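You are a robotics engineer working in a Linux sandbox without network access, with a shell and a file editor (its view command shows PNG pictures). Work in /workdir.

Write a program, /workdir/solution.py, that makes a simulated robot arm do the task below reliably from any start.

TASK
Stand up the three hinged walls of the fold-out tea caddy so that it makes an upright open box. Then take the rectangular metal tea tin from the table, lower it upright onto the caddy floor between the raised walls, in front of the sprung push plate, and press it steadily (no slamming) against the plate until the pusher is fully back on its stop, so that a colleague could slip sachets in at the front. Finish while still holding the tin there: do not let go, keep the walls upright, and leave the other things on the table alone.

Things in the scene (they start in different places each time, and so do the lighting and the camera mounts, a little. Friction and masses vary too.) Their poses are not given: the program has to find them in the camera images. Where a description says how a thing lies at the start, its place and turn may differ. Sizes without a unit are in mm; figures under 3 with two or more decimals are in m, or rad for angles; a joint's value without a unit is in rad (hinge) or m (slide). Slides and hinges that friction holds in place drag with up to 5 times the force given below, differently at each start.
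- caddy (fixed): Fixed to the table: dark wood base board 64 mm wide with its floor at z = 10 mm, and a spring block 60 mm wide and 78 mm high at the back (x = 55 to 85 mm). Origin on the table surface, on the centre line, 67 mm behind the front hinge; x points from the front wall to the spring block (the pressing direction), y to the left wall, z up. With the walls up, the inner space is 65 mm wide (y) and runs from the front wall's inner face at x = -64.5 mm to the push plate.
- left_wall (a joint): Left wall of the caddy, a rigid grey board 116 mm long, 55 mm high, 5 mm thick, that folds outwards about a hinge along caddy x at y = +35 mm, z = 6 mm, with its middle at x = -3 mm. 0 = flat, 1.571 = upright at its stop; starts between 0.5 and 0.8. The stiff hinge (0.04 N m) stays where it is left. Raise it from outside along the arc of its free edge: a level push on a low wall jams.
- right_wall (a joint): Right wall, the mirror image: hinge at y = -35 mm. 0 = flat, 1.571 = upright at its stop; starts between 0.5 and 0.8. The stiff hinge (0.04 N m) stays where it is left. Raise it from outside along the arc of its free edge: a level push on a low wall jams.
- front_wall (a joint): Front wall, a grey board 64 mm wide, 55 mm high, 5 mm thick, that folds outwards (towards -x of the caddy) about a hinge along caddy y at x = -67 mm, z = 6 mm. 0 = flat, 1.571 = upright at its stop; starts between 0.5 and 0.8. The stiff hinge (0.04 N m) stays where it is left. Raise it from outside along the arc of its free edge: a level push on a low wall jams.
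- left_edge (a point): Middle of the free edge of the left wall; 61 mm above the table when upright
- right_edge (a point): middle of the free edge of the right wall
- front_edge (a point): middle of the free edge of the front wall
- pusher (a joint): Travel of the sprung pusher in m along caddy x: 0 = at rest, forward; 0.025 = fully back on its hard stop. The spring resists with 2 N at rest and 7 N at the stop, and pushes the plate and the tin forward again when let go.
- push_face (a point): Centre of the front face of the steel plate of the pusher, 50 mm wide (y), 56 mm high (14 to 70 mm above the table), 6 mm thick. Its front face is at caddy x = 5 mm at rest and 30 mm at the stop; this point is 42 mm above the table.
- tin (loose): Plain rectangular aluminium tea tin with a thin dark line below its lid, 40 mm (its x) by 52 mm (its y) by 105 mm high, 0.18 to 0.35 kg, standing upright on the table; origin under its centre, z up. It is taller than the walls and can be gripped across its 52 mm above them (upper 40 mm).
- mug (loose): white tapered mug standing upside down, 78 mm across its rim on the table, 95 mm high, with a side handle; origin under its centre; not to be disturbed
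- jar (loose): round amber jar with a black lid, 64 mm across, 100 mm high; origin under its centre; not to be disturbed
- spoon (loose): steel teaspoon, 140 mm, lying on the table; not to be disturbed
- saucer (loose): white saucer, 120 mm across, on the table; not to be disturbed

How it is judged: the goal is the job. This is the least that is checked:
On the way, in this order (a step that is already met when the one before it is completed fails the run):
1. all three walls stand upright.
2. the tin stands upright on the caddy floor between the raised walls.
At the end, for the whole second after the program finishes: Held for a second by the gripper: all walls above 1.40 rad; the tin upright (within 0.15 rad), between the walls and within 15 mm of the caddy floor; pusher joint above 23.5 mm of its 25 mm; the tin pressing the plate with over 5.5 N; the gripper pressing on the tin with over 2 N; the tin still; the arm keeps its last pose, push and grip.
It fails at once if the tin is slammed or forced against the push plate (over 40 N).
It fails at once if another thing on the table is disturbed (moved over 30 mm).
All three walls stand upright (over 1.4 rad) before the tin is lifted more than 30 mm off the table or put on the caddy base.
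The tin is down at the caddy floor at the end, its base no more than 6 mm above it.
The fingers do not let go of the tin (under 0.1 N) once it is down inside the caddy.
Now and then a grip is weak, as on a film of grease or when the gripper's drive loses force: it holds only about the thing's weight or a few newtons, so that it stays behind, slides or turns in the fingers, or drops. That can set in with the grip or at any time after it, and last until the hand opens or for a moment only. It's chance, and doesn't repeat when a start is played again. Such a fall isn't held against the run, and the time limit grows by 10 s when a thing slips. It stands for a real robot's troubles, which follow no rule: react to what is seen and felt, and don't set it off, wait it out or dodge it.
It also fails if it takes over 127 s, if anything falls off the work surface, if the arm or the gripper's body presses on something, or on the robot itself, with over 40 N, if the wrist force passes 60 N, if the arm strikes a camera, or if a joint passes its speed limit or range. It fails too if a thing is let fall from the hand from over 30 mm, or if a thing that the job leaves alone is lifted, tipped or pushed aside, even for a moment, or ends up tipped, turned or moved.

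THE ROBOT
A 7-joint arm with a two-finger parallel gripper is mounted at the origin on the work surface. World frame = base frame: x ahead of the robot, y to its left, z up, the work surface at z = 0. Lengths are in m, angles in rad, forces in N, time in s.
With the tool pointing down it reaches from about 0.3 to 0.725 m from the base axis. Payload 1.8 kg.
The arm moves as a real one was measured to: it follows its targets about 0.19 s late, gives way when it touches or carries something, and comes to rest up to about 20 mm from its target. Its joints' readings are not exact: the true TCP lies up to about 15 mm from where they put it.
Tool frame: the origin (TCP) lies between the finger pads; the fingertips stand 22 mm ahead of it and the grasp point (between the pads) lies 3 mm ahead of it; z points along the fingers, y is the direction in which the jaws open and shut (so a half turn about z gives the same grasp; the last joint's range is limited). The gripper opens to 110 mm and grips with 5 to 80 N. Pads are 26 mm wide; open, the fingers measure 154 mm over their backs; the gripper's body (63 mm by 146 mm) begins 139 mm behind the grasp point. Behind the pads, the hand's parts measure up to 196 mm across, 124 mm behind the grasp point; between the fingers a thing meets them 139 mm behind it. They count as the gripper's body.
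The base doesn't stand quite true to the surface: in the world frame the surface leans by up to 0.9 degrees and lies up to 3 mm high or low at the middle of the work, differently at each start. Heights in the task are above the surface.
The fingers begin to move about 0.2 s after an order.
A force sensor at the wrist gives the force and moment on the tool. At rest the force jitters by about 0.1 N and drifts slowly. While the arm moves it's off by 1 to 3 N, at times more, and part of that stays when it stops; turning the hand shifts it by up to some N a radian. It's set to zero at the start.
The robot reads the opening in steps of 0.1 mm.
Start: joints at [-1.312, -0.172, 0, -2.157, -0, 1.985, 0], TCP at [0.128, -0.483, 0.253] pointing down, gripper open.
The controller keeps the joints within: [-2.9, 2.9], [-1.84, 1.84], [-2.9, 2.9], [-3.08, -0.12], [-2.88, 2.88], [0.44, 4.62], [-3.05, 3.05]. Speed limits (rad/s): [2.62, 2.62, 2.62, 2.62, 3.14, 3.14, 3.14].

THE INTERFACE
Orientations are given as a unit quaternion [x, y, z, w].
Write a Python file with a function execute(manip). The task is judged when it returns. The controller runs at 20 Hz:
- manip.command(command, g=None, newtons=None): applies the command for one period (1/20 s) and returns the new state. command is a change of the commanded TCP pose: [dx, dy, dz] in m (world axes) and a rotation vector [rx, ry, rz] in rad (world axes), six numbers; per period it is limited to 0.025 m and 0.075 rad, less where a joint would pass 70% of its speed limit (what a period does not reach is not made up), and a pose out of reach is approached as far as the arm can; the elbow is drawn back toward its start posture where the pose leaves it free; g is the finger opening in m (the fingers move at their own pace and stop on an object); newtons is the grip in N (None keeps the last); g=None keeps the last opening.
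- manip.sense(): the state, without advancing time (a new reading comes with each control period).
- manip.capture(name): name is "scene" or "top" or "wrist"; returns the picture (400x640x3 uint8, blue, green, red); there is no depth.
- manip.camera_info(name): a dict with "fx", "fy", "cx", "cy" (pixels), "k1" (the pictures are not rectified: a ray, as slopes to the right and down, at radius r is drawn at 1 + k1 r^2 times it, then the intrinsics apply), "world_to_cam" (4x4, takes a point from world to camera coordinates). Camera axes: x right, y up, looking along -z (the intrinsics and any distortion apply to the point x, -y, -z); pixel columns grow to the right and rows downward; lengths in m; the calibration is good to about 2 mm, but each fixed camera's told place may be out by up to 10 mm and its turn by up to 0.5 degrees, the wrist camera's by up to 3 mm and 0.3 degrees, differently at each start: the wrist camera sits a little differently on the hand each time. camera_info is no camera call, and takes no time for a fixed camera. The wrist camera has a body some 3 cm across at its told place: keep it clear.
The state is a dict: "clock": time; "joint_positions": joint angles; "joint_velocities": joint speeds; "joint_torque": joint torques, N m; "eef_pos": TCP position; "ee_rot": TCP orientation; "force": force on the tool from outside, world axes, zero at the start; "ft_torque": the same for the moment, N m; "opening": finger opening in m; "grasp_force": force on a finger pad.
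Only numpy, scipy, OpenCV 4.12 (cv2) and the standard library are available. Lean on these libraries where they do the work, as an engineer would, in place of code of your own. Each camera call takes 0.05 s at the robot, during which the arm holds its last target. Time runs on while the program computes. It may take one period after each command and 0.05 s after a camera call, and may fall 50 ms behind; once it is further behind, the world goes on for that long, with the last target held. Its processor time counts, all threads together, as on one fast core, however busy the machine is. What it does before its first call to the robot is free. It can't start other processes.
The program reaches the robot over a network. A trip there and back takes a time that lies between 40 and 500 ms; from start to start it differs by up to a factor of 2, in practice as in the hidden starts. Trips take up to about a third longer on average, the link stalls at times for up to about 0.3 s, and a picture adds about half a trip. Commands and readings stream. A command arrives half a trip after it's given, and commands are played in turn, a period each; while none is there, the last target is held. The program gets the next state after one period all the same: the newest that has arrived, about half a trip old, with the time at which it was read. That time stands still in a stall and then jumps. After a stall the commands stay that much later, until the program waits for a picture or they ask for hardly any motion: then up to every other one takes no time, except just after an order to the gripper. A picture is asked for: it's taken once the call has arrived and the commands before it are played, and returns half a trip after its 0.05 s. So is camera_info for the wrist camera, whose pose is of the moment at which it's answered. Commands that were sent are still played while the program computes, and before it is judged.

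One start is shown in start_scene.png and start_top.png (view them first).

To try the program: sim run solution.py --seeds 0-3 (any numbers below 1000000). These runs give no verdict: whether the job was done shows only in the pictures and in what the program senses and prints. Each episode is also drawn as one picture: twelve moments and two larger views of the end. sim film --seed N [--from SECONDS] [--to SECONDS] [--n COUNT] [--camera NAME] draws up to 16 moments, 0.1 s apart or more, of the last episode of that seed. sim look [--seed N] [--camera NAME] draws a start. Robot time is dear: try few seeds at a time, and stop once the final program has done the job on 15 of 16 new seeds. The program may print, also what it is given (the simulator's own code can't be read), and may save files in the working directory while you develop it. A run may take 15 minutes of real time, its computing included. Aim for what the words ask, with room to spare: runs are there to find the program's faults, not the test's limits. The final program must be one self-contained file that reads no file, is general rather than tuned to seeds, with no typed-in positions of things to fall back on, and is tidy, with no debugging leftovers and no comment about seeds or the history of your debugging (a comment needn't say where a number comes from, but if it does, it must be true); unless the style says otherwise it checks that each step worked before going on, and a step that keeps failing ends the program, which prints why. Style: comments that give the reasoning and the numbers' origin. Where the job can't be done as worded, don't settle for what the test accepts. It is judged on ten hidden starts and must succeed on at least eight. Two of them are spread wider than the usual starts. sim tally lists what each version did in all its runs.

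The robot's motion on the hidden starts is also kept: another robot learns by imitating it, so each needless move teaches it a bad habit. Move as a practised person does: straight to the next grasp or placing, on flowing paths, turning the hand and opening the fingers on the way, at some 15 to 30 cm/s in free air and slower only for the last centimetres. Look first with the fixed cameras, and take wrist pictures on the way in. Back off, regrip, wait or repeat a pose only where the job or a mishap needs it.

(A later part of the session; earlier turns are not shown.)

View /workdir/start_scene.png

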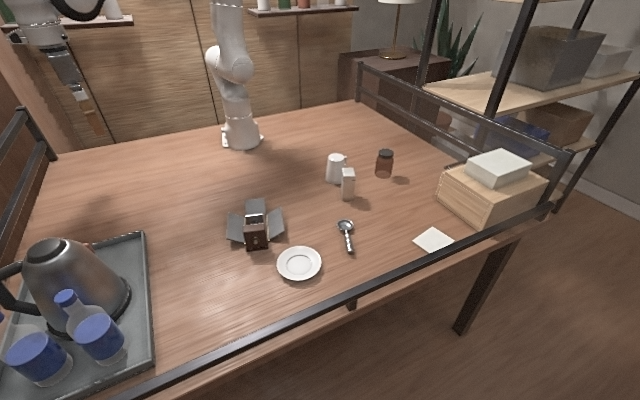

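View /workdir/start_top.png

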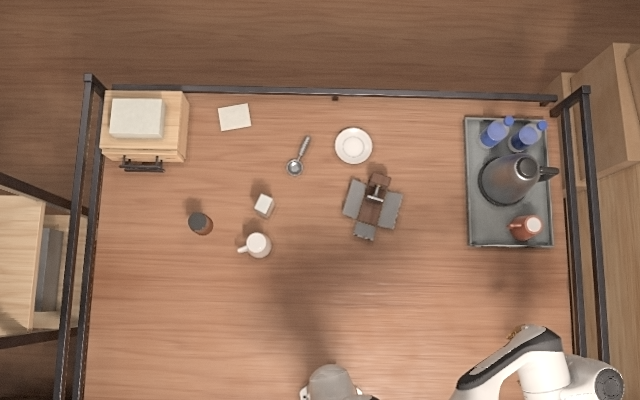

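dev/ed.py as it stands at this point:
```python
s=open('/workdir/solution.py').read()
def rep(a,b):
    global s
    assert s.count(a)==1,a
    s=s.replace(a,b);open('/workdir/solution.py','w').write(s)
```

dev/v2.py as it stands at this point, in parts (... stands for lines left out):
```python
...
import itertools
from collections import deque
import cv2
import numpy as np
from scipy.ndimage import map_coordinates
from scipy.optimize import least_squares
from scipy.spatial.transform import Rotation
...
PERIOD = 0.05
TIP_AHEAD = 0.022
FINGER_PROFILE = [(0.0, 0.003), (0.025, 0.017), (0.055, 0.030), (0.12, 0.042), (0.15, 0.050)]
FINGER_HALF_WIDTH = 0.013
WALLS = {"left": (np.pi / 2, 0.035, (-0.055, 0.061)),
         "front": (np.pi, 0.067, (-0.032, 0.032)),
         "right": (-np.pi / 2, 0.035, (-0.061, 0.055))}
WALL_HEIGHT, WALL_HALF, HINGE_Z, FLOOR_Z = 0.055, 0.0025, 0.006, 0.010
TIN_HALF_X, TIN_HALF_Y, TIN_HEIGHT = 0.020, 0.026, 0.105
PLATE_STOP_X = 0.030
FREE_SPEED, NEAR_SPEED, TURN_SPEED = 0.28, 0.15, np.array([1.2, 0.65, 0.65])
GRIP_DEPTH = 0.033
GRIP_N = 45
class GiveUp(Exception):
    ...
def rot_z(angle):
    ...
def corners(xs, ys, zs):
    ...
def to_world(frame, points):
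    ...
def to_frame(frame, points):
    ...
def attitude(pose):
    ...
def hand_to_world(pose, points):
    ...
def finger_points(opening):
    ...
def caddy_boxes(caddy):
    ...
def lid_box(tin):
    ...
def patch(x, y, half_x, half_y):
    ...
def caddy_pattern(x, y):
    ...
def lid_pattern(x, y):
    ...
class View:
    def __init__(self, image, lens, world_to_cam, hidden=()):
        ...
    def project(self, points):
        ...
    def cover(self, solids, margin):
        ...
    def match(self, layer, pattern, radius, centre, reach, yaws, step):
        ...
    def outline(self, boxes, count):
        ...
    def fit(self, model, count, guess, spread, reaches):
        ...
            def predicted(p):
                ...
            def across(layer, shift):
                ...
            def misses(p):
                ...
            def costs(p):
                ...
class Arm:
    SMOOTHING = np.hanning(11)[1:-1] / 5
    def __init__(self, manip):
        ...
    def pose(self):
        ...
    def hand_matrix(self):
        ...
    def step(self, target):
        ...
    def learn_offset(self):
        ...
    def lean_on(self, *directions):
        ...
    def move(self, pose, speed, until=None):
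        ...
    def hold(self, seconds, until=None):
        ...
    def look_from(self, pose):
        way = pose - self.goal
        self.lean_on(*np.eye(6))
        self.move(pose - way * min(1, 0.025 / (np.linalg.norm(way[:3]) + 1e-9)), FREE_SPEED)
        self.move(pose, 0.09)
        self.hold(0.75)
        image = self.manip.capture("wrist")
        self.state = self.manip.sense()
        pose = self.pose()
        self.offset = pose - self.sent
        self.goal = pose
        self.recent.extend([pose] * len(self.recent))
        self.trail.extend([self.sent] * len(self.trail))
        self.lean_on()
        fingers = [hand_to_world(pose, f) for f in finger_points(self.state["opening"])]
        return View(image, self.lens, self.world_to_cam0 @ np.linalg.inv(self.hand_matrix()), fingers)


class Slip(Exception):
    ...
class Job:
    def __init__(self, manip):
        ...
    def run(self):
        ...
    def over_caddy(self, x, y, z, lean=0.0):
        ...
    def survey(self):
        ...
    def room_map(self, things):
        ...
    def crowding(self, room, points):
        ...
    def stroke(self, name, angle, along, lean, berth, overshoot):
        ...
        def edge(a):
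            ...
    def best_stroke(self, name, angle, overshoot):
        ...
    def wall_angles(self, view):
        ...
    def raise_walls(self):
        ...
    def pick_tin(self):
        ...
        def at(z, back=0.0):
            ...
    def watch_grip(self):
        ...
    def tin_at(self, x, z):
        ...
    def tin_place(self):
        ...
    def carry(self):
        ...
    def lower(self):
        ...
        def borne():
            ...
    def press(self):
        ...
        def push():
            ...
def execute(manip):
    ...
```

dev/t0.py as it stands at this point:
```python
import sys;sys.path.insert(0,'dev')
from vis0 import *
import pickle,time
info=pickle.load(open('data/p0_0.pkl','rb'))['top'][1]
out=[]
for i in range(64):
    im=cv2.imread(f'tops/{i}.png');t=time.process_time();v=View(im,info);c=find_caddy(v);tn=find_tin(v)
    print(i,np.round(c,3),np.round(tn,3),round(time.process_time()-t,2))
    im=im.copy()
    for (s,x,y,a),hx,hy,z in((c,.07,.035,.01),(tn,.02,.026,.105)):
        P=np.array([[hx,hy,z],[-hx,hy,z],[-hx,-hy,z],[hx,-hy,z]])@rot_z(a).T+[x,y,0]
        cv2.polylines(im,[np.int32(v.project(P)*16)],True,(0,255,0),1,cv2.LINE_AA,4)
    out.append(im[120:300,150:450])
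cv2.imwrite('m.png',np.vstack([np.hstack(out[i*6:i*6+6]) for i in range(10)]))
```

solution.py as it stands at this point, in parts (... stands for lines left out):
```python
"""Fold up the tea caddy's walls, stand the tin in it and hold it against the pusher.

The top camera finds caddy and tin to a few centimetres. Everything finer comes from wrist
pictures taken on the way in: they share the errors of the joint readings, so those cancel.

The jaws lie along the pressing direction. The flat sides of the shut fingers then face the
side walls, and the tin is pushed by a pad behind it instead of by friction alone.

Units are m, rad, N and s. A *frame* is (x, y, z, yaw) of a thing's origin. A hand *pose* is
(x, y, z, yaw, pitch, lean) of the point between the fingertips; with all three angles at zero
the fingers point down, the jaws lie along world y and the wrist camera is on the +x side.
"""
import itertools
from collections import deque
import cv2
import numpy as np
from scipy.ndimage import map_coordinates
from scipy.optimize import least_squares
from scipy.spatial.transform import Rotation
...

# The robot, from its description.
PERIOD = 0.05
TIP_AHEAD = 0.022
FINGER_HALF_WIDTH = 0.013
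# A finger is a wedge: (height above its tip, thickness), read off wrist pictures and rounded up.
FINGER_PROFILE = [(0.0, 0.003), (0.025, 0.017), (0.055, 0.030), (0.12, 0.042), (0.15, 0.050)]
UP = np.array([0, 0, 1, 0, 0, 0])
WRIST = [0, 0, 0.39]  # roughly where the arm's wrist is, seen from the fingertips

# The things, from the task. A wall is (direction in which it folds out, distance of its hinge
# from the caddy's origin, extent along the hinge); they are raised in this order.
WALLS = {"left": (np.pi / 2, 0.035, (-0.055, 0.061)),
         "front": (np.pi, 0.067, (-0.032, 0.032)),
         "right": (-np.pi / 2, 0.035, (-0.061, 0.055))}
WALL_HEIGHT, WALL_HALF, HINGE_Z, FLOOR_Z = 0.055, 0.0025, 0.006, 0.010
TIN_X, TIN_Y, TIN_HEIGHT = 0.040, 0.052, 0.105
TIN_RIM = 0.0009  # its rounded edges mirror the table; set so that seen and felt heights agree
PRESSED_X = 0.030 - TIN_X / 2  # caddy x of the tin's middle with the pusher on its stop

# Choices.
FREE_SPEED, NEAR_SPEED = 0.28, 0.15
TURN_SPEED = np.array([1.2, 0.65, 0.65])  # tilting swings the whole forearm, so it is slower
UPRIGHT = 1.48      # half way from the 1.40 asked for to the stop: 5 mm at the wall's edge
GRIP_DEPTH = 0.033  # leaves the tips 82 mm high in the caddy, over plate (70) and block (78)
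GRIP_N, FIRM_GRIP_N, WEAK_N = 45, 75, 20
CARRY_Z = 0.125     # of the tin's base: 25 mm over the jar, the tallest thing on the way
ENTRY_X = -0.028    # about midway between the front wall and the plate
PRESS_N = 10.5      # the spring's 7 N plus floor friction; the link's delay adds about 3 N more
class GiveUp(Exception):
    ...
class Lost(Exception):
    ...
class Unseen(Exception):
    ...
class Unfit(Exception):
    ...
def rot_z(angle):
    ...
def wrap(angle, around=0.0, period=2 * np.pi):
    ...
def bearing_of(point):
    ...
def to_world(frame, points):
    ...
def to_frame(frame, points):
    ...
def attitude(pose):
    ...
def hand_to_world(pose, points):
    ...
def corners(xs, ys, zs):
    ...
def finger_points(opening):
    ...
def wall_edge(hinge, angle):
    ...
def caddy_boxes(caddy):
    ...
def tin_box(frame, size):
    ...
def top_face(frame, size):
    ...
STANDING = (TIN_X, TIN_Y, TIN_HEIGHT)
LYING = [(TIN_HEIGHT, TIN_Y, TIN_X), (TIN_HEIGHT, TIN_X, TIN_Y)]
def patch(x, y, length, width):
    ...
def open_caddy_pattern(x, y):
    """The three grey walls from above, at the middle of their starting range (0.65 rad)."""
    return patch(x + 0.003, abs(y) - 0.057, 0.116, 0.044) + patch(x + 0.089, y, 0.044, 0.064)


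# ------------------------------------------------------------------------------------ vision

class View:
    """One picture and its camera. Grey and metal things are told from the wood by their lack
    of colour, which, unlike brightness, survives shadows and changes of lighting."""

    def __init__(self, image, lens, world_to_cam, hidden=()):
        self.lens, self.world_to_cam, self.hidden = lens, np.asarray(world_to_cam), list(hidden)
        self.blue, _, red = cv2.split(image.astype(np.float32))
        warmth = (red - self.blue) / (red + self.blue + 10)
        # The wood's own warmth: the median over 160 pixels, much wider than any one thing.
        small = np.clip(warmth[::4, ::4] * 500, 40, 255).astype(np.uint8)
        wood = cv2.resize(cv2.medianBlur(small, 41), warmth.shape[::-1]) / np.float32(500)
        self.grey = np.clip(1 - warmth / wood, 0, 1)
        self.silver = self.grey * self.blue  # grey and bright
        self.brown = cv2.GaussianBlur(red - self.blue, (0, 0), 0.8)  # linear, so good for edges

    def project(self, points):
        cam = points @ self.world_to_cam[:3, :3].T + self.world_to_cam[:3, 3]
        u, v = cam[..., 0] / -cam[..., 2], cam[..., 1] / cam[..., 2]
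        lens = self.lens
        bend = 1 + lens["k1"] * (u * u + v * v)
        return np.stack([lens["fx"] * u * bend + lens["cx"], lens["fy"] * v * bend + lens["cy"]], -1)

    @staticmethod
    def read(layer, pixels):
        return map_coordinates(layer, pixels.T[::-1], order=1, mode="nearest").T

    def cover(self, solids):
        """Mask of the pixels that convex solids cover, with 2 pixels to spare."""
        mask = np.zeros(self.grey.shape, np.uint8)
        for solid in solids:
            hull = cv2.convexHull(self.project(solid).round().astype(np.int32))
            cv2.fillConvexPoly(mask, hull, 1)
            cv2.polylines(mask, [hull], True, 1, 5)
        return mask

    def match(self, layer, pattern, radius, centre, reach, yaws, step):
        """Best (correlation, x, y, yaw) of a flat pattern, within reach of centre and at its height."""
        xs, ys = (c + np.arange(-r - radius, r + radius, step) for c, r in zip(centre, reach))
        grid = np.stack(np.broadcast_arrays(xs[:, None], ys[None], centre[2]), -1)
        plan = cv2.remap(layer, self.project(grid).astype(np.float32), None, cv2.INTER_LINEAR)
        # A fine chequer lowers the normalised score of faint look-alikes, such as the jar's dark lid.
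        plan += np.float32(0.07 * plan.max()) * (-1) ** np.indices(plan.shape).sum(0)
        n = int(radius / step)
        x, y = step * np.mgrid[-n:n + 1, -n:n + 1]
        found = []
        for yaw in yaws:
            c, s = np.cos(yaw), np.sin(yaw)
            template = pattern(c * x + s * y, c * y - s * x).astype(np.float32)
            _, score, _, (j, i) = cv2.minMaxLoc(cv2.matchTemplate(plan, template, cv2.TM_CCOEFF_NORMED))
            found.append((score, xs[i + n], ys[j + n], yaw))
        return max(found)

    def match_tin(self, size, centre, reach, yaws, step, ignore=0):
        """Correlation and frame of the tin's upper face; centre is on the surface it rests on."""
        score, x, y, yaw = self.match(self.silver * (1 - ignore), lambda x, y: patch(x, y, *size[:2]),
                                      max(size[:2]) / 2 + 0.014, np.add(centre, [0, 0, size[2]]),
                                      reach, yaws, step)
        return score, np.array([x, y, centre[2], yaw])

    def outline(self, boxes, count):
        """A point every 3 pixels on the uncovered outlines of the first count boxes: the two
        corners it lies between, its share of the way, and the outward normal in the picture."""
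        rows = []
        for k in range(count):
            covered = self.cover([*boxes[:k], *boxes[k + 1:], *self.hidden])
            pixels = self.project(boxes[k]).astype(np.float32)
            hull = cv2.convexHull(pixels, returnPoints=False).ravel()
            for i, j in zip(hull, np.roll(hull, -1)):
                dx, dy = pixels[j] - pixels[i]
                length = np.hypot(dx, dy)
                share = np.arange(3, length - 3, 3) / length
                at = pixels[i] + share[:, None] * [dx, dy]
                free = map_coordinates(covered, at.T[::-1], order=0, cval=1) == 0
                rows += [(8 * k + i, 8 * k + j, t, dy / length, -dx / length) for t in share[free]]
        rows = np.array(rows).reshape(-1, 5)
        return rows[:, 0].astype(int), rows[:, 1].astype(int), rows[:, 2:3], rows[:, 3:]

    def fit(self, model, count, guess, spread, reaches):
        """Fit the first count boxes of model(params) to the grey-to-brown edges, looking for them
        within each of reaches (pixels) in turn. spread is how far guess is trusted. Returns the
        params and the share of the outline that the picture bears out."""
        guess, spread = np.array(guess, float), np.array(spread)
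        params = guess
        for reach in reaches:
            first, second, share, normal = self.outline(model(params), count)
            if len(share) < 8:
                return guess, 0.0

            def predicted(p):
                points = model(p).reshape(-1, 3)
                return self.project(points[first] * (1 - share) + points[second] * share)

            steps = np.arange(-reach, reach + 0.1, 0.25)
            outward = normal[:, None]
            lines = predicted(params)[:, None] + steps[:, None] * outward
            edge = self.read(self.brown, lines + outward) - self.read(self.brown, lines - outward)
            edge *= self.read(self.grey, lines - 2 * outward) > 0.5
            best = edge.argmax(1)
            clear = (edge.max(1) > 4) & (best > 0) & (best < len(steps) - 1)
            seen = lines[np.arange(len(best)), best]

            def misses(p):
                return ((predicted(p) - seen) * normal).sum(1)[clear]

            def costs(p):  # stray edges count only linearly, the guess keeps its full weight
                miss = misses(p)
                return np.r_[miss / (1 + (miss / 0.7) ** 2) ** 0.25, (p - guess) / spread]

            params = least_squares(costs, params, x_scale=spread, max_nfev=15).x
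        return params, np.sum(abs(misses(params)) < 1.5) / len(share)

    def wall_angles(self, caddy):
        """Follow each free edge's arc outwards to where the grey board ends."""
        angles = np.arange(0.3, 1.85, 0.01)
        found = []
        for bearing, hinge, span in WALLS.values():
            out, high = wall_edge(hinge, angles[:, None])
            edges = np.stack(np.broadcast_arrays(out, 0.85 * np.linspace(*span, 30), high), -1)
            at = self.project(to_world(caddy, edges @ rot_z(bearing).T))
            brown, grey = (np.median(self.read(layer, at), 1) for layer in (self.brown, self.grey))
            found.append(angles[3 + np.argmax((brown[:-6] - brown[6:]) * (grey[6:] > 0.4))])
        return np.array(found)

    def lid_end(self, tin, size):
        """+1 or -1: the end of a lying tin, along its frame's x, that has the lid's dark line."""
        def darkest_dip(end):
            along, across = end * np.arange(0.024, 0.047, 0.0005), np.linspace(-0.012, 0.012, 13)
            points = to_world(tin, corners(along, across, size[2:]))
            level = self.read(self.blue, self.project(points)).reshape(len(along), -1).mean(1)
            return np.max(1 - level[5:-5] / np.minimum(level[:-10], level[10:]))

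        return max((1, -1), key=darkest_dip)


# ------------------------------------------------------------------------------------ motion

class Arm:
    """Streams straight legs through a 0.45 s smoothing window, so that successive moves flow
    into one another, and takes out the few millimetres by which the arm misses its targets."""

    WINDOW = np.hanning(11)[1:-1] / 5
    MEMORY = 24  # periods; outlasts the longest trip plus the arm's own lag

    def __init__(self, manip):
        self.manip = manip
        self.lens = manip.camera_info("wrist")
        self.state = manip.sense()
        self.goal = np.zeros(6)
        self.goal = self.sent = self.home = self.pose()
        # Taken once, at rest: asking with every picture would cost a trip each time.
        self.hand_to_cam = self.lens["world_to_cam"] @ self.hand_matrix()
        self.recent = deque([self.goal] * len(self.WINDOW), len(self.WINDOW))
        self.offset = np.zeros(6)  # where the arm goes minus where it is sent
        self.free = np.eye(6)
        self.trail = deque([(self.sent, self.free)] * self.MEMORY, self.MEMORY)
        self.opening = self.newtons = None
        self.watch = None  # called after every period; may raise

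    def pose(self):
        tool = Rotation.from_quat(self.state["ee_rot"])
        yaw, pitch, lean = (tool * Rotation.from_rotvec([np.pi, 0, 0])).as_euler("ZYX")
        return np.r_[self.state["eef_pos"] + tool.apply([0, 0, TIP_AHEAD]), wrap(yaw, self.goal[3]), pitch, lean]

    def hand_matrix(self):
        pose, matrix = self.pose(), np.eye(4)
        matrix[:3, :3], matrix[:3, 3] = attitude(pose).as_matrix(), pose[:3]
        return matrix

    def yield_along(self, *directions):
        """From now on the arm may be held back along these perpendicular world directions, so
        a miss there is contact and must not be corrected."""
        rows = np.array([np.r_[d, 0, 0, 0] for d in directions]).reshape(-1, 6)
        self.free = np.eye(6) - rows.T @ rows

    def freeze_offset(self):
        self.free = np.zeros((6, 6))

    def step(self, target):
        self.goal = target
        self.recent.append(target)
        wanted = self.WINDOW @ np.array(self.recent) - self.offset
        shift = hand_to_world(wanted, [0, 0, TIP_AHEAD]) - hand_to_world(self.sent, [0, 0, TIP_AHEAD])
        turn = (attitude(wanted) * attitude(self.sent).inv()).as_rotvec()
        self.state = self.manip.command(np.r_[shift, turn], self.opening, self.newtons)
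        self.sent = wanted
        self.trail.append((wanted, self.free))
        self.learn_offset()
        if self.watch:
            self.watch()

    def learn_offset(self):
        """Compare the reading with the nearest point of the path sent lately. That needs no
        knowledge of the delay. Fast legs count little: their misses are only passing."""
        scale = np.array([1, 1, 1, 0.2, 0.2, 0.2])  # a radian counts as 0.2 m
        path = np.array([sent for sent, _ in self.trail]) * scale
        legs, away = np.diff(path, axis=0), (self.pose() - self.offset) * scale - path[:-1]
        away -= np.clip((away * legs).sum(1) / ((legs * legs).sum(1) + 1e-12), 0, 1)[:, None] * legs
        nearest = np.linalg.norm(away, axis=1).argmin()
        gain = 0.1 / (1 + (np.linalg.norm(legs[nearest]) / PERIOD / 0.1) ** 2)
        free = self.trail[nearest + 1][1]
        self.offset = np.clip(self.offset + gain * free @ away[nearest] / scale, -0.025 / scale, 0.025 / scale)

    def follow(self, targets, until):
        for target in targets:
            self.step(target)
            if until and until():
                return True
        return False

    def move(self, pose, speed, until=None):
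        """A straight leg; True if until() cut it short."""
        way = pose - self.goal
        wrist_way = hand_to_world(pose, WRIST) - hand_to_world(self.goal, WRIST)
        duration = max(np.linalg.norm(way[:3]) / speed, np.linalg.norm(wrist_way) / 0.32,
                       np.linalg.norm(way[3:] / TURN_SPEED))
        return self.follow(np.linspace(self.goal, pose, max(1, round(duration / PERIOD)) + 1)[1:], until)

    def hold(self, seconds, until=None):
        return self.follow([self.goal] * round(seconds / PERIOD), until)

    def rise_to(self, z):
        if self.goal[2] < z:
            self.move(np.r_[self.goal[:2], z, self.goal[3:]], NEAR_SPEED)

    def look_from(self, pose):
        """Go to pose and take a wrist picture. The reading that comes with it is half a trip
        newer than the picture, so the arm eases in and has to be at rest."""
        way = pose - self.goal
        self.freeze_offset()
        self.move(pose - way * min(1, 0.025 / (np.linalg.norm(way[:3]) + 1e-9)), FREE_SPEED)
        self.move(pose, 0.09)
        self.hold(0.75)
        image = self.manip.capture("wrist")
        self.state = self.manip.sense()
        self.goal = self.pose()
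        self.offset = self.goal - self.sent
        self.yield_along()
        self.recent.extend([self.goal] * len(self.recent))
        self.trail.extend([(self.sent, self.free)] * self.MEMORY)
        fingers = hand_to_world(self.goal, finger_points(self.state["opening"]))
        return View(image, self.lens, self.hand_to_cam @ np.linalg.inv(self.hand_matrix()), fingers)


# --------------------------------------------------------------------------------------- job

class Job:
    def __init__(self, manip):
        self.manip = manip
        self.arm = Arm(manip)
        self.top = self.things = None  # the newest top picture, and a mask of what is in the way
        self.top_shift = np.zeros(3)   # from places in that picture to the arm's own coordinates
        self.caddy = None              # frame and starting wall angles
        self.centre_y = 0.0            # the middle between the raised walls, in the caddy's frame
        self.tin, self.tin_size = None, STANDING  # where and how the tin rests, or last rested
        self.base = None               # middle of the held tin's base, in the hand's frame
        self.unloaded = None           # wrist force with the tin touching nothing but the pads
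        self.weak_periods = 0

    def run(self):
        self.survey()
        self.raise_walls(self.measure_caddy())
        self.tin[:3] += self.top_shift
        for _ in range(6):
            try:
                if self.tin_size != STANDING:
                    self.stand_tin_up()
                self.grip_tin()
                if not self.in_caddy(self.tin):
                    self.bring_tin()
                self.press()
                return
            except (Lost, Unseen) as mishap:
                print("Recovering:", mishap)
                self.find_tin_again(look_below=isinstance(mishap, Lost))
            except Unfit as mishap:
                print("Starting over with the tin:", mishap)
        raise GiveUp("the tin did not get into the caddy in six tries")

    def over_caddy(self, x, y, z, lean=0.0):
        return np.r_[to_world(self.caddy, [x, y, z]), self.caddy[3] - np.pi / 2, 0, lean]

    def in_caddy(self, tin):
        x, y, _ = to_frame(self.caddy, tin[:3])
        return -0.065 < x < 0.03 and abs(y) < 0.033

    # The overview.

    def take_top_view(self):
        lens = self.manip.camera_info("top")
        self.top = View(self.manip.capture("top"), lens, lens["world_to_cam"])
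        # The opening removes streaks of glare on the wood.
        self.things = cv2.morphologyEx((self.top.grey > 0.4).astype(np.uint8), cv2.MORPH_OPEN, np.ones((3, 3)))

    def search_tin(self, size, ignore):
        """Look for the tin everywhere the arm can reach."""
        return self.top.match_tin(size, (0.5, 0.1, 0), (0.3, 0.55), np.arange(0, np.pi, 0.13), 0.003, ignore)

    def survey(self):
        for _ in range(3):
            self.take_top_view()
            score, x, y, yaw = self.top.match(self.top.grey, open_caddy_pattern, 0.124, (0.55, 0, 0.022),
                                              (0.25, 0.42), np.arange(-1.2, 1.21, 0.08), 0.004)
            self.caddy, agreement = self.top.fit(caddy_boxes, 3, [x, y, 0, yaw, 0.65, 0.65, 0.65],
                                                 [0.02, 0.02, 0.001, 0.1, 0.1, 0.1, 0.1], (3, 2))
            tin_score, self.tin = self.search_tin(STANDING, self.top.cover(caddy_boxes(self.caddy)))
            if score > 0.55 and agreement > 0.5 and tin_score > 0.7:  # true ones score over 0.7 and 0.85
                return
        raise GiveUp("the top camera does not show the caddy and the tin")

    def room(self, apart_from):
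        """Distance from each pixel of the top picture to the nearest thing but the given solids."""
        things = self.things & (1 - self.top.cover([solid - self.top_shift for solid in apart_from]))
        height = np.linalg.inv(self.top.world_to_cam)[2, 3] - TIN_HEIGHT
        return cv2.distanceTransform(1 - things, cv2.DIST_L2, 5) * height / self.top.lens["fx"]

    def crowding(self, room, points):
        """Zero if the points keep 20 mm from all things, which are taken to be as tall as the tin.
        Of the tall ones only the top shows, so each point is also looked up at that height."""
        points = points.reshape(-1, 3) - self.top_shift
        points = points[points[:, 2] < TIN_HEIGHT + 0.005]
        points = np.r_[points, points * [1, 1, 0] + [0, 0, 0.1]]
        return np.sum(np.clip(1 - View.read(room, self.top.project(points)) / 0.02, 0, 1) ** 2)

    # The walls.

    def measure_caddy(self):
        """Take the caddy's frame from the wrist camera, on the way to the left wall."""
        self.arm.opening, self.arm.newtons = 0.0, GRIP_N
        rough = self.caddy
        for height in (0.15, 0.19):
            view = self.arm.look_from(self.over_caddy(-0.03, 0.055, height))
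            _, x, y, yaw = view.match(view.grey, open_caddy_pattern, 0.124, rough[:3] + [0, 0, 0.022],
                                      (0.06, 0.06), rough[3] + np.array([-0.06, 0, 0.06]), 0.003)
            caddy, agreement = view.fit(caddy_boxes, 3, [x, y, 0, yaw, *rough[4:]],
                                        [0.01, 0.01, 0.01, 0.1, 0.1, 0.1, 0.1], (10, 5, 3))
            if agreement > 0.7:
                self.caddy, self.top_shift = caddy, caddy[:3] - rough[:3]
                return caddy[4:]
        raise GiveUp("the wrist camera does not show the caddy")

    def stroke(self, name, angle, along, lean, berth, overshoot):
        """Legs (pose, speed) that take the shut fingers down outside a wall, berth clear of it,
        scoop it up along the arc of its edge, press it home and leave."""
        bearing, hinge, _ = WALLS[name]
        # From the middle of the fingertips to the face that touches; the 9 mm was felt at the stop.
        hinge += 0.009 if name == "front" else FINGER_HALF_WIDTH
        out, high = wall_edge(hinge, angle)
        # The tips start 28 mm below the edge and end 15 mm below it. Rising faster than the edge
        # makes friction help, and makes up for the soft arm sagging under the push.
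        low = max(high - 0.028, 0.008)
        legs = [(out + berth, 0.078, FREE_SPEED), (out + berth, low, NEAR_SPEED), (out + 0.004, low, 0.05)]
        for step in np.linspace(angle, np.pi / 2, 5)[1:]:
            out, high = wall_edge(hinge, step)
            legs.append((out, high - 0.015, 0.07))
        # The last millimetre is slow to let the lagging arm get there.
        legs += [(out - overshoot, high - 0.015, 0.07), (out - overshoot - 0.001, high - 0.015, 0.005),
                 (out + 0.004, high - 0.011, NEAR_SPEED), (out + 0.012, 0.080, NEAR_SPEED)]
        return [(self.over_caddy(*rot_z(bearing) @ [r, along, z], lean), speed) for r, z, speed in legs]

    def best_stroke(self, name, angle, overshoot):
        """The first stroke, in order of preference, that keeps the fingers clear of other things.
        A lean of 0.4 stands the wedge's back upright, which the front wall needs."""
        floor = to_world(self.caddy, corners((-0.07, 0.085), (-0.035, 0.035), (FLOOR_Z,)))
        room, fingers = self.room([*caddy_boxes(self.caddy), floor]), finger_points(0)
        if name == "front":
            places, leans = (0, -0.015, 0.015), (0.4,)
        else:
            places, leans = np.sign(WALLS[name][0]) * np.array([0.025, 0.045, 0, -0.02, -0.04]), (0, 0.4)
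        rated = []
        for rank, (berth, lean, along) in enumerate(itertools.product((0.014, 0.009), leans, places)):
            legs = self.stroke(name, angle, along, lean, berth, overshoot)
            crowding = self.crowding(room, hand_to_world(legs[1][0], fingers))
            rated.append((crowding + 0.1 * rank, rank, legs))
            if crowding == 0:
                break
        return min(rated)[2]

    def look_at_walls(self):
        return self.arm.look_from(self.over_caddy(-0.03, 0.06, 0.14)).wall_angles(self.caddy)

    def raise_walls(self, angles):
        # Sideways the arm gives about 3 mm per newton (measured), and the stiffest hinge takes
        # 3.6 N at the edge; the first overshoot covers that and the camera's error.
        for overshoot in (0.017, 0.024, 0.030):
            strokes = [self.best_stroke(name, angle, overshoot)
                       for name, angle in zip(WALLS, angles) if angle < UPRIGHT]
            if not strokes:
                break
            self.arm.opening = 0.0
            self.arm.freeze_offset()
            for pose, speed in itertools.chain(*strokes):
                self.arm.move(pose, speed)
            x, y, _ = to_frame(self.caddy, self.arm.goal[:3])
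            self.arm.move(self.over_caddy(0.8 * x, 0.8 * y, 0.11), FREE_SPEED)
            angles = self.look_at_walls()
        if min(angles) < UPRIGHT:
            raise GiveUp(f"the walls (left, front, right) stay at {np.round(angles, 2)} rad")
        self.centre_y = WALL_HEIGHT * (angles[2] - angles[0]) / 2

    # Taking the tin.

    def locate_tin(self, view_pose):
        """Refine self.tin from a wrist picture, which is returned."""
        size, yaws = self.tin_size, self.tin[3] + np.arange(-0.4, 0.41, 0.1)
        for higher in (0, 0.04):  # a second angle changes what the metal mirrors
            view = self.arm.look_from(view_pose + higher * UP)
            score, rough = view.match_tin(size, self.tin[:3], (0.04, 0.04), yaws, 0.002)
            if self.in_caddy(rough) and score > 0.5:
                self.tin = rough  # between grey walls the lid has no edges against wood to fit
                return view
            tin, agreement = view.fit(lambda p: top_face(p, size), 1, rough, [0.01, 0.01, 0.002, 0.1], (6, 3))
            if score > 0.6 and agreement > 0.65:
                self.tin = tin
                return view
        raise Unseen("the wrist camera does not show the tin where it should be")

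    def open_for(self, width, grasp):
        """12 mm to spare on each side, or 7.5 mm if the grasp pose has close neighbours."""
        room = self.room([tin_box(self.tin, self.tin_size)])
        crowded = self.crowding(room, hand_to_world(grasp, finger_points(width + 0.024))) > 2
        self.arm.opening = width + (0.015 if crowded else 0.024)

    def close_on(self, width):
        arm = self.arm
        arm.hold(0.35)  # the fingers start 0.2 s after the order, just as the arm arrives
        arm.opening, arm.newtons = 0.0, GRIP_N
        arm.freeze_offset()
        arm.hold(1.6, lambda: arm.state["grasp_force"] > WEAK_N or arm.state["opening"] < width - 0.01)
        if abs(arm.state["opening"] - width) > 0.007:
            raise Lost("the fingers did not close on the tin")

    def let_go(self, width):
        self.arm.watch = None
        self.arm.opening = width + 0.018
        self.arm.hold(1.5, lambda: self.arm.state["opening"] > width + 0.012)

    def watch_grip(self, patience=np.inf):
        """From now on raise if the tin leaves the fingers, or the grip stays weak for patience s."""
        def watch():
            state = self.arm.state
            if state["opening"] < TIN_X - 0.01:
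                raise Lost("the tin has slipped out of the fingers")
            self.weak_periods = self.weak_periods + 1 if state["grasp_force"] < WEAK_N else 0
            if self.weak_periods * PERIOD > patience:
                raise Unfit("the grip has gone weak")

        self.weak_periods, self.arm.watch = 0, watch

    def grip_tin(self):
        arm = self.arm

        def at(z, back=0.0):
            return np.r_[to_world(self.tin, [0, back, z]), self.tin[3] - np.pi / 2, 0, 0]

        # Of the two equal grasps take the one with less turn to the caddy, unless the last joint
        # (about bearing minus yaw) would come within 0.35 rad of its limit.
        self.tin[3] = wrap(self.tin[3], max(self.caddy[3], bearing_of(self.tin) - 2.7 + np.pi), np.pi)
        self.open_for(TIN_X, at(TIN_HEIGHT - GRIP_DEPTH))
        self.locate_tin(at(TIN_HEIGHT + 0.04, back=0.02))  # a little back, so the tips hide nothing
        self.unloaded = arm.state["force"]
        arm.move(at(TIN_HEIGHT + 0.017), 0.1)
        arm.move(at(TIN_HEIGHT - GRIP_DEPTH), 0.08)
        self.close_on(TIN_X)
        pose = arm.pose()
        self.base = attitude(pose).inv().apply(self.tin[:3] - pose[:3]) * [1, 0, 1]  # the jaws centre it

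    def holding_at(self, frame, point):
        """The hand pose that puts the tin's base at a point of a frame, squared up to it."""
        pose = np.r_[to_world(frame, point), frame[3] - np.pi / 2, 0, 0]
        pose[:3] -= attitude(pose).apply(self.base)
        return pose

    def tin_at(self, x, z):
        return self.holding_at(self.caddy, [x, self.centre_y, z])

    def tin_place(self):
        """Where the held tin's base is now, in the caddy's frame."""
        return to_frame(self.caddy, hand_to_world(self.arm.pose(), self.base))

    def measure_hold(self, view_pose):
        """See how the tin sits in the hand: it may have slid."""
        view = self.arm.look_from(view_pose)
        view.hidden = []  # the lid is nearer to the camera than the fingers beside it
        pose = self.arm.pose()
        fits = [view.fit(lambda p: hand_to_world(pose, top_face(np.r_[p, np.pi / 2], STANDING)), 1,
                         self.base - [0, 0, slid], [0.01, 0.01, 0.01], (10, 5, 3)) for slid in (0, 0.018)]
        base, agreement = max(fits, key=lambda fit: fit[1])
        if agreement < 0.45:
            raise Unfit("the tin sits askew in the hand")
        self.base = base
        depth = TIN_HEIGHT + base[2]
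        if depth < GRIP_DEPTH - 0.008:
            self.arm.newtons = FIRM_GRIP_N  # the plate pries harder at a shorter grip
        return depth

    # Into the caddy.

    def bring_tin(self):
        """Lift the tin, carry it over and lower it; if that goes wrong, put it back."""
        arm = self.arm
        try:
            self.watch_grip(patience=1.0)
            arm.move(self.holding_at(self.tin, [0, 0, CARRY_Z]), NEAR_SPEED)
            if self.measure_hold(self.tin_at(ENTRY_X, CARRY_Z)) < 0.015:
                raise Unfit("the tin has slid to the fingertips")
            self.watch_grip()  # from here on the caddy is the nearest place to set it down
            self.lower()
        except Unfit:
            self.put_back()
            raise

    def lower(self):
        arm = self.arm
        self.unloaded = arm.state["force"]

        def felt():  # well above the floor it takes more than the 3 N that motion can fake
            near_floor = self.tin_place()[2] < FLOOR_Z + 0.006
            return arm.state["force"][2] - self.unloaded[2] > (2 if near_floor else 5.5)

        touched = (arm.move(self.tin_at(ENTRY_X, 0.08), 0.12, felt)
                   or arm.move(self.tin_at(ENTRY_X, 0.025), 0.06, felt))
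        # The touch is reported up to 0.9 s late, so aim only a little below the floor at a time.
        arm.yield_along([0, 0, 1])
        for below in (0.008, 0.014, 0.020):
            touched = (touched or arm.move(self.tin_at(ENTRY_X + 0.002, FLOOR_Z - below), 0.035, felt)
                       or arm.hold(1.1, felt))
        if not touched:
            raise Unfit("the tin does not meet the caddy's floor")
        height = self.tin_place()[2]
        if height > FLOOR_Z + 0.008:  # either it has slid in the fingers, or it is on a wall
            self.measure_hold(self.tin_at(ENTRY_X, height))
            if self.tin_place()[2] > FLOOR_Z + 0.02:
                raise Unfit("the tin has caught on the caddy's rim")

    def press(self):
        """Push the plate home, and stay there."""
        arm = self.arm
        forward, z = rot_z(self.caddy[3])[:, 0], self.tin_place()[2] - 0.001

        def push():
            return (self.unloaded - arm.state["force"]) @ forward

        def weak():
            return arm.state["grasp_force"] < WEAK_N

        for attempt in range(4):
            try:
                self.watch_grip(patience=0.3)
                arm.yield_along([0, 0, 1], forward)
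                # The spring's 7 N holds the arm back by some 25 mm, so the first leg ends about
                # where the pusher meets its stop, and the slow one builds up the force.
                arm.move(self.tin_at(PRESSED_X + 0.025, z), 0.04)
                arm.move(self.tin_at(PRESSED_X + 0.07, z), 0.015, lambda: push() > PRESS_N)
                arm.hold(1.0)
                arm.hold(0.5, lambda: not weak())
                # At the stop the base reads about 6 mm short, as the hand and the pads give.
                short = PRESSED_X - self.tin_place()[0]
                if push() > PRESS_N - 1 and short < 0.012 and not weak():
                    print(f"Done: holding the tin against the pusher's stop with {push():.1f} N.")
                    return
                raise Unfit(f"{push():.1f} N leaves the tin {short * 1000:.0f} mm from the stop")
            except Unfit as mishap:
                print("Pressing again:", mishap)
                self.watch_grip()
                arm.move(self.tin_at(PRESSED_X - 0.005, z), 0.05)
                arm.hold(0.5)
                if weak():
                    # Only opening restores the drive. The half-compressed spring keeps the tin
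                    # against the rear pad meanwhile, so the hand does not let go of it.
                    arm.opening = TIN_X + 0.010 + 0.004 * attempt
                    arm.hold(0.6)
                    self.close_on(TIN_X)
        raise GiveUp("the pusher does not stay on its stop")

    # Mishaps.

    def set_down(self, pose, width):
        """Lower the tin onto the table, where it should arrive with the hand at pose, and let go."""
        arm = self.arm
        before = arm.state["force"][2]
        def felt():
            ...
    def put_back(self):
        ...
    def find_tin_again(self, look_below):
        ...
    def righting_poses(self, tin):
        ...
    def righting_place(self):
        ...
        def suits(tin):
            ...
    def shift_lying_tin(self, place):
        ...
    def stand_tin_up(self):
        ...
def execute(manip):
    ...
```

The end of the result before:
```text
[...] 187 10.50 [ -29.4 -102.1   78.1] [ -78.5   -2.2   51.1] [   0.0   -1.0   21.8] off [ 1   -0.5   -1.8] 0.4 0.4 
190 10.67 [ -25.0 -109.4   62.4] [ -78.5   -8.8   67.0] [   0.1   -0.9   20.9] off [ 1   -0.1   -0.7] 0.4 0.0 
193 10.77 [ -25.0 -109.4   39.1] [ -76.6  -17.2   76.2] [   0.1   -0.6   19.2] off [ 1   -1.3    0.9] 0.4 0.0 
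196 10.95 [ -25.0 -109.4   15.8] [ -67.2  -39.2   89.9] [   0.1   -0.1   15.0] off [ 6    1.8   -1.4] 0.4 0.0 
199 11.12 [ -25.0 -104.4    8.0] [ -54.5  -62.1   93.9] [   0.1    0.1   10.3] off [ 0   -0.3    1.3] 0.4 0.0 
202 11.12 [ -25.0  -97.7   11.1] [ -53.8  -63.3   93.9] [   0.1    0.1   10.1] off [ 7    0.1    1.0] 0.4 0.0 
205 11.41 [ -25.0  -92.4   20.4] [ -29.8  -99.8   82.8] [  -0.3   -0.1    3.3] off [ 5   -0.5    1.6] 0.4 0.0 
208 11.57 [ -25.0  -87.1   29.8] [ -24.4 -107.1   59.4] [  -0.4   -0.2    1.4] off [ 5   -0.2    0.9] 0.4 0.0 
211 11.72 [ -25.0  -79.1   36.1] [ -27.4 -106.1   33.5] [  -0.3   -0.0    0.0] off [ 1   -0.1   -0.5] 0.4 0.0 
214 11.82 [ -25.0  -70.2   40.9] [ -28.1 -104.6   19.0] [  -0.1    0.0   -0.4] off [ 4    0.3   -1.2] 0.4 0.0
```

```bash
cd /workdir; cat > dev/ed5.py <<'E'
from ed import *
rep('''    def over_caddy(self, x, y, z, lean=0.0):
        return np.r_[to_world(self.caddy, [x, y, z]), self.caddy[3] - np.pi / 2, 0, lean]''',
'''    def over_caddy(self, x, y, z, yaw=-np.pi / 2):
        return np.r_[to_world(self.caddy, [x, y, z]), self.caddy[3] + yaw, 0, 0]''')
rep("def stroke(self, name, angle, along, lean, berth, overshoot):","def stroke(self, name, angle, along, berth, overshoot):")
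rep('''        # From the middle of the fingertips to the face that touches; the 9 mm was felt at the stop.
        hinge += 0.009 if name == "front" else FINGER_HALF_WIDTH
''','''        # The fingers' flat side does the pushing: their tapered backs would press the wall down.
        yaw = 0 if name == "front" else -np.pi / 2
        hinge += FINGER_HALF_WIDTH
''')
rep("@ [r, along, z], lean), speed)","@ [r, along, z], yaw), speed)")
rep('''keeps the fingers clear of other things.
        A lean of 0.4 stands the wedge's back upright, which the front wall needs."""''','''keeps the fingers clear of other things."""''')
rep('''            places, leans = (0, -0.015, 0.015), (0.4,)
        else:
            places, leans = np.sign(WALLS[name][0]) * np.array([0.025, 0.045, 0, -0.02, -0.04]), (0, 0.4)
''','''            places = (0, -0.02, 0.02)
        else:  # towards the front for choice, where the way to the next wall is shortest
            places = np.sign(WALLS[name][0]) * np.array([0.025, 0.04, 0.052, 0, -0.025, -0.045])
''')
rep('''(berth, lean, along) in enumerate(itertools.product((0.014, 0.009), leans, places)):
            legs = self.stroke(name, angle, along, lean, berth, overshoot)''','''(berth, along) in enumerate(itertools.product((0.014, 0.009), places)):
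            legs = self.stroke(name, angle, along, berth, overshoot)''')
rep("(0.017, 0.024, 0.030)","(0.019, 0.026, 0.032)")
rep("np.array([1.2, 0.65, 0.65])","np.array([1.35, 0.65, 0.65])")
rep('''The jaws lie along the pressing direction. The flat sides of the shut fingers then face the
side walls, and the tin is pushed by a pad behind it instead of by friction alone.''','''The walls are scooped up with the shut fingers. The tin is gripped across its 40 mm, with the
jaws along the pressing direction, so that a pad pushes it and not friction alone.''')
rep('''        self.goal = self.pose()
        self.offset = self.goal - self.sent
        self.yield_along()''','''        pose = self.pose()
        # The miss at rest carries over into the descent that follows, except along the arm's
        # reach, where joint friction makes it about the same in every descent.
        outward = np.r_[pose[:2] / np.hypot(*pose[:2]), 0, 0, 0, 0]
        self.offset = pose - self.sent
        self.offset += (DESCENT_MISS - self.offset @ outward) * outward
        self.goal = self.sent + self.offset
        self.yield_along()''')
rep("hand_to_world(self.goal, finger_points(self.state","hand_to_world(pose, finger_points(self.state")
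rep('''UP = np.array''','''DESCENT_MISS = -0.004  # going down, the hand runs this far outside its path (measured)
UP = np.array''')
rep('''        """12 mm to spare on each side, or 7.5 mm if the grasp pose has close neighbours."""
        room = self.room([tin_box(self.tin, self.tin_size)])
        crowded = self.crowding(room, hand_to_world(grasp, finger_points(width + 0.024))) > 2
        self.arm.opening = width + (0.015 if crowded else 0.024)
''','''        """14 mm to spare on each side, or down to 8 mm if the grasp pose has close neighbours."""
        room = self.room([tin_box(self.tin, self.tin_size)])
        for spare in (0.014, 0.011, 0.008):
            self.arm.opening = width + 2 * spare
            if self.crowding(room, hand_to_world(grasp, finger_points(self.arm.opening))) < 2:
                break
''')
rep("arm.hold(0.35)  # the fingers","arm.hold(0.45)  # the fingers")
i=s.index("        for attempt in range(4):\n");import ed
a=ed.s.index("        for attempt in range(4):\n");b=ed.s.index("    # Mishaps.")
rep(ed.s[a:b],'''        def pushed_enough():  # or as much as weak fingers can pass on before they are forced apart
            return push() > PRESS_N or arm.state["opening"] > TIN_X + 0.006

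        for last_try in (False, False, True):
            try:
                self.watch_grip(patience=np.inf if last_try else 0.3)
                arm.yield_along([0, 0, 1], forward)
                # The spring's 7 N holds the arm back by some 25 mm, so the first leg ends about
                # where the pusher meets its stop, and the slow one builds up the force.
                arm.move(self.tin_at(PRESSED_X + 0.025, z), 0.04)
                arm.move(self.tin_at(PRESSED_X + 0.07, z), 0.015, pushed_enough)
                arm.hold(1.0)
                arm.hold(0.5, lambda: not weak())
                # At the stop the base reads 2 to 8 mm short, as the hand and the pads give.
                short = PRESSED_X - self.tin_place()[0]
                if push() > PRESS_N - 1 and short < 0.012 and not weak():
                    print(f"Done: holding the tin against the pusher's stop with {push():.1f} N.")
                    return
                raise Unfit(f"pushing with {push():.1f} N, gripping with {arm.state['grasp_force']:.0f} N, "
                            f"the tin reads {short * 1000:.0f} mm short of the stop")
            except Unfit as mishap:
                if last_try:
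                    raise GiveUp(f"the press keeps failing: {mishap}") from None
                print("Pressing again:", mishap)
                self.ease_off(z)

    def ease_off(self, z):
        """Let the pusher come part of the way forward, and renew the grip if it is weak."""
        arm = self.arm
        self.watch_grip()
        arm.move(self.tin_at(PRESSED_X - 0.005, z), 0.05)
        arm.hold(0.5)
        if arm.state["grasp_force"] < WEAK_N:
            # A weak grip may last until the hand opens. The spring keeps the tin against the
            # pad that pushes it meanwhile, so the hand stays on the tin.
            arm.opening = TIN_X + 0.014
            arm.hold(1.5, lambda: arm.state["opening"] > TIN_X + 0.011)
            self.close_on(TIN_X)

''')
rep("# true ones score over 0.7 and 0.85","# true matches score over 0.7 and about 0.9")
E
python3 dev/ed5.py; cat > dev/t7.py <<'E'
import sys;sys.path.insert(0,'.')
from solution import *
import pickle
np.set_printoptions(precision=3,suppress=True,linewidth=200)
info=pickle.load(open('data/p0_0.pkl','rb'))['top'][1]
res=[];ims=[]
for i in range(300):
    im=cv2.imread(f'tops/{i}.png')
    class M:
        def camera_info(s,n): return info
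        def capture(s,n): return im
    j=Job.__new__(Job);j.manip=M();j.top_shift=np.zeros(3);j.survey()
    sc=j.top.match(j.top.grey, open_caddy_pattern, 0.124, (0.55, 0, 0.022),(0.25, 0.42), np.arange(-1.2, 1.21, 0.08), 0.004)[0]
    floor = to_world(j.caddy, corners((-0.07, 0.085), (-0.035, 0.035), (FLOOR_Z,)));room=j.room([*caddy_boxes(j.caddy), floor]);r=[];im=cv2.resize(im,None,fx=2,fy=2)
    for n,a in zip(WALLS,j.caddy[4:]):
        P=hand_to_world(j.best_stroke(n,a,.02)[1][0],finger_points(0)).reshape(-1,3);r.append(j.crowding(room,P))
        for p in j.top.project(P[P[:,2]<.11]): cv2.circle(im,tuple(np.int32(p*2+1)),0,(0,255,0))
    c=np.int32(j.top.project(j.caddy[:3])*2);ims.append(im[c[1]-130:c[1]+130,c[0]-150:c[0]+150])
    res.append([i,*r,sc,*j.caddy[:2]])
res=np.array(res);o=np.argsort(-res[:,1:4].max(1))[:12];print(res[o],res[:,4].min());print(res[np.argsort(res[:,5])[:5]])
cv2.imwrite('m.png',np.vstack([np.hstack([ims[i] for i in o[k:k+6]]) for k in(0,6)]))
E
python3 dev/t7.py
```

View /workdir/m.png

```text
[[ 29.     32.763   0.      0.      0.713   0.686  -0.046]
 [144.      0.      0.     30.65    0.845   0.617  -0.269]
 [177.      0.      0.     24.207   0.831   0.561  -0.275]
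 [247.      8.07    0.      4.693   0.818   0.71    0.024]
 [194.      5.164   0.      0.      0.756   0.689  -0.013]
 [ 77.      4.78    0.      0.      0.79    0.651  -0.011]
 [ 28.      1.73    0.      0.      0.84    0.595   0.029]
 [147.      1.013   0.      0.      0.751   0.657   0.017]
 [ 46.      0.      0.      0.477   0.84    0.584  -0.256]
 [168.      0.      0.      0.118   0.869   0.579  -0.247]
 [172.      0.053   0.      0.      0.832   0.632   0.037]
 [192.      0.052   0.      0.      0.83    0.578  -0.025]] 0.7012060284614563
[[ 72.      0.      0.      0.      0.831   0.473  -0.203]
 [269.      0.      0.      0.      0.861   0.476  -0.16 ]
 [196.      0.      0.      0.      0.866   0.482  -0.23 ]
 [280.      0.      0.      0.      0.754   0.483  -0.18 ]
 [ 30.      0.      0.      0.      0.825   0.485  -0.208]]
```

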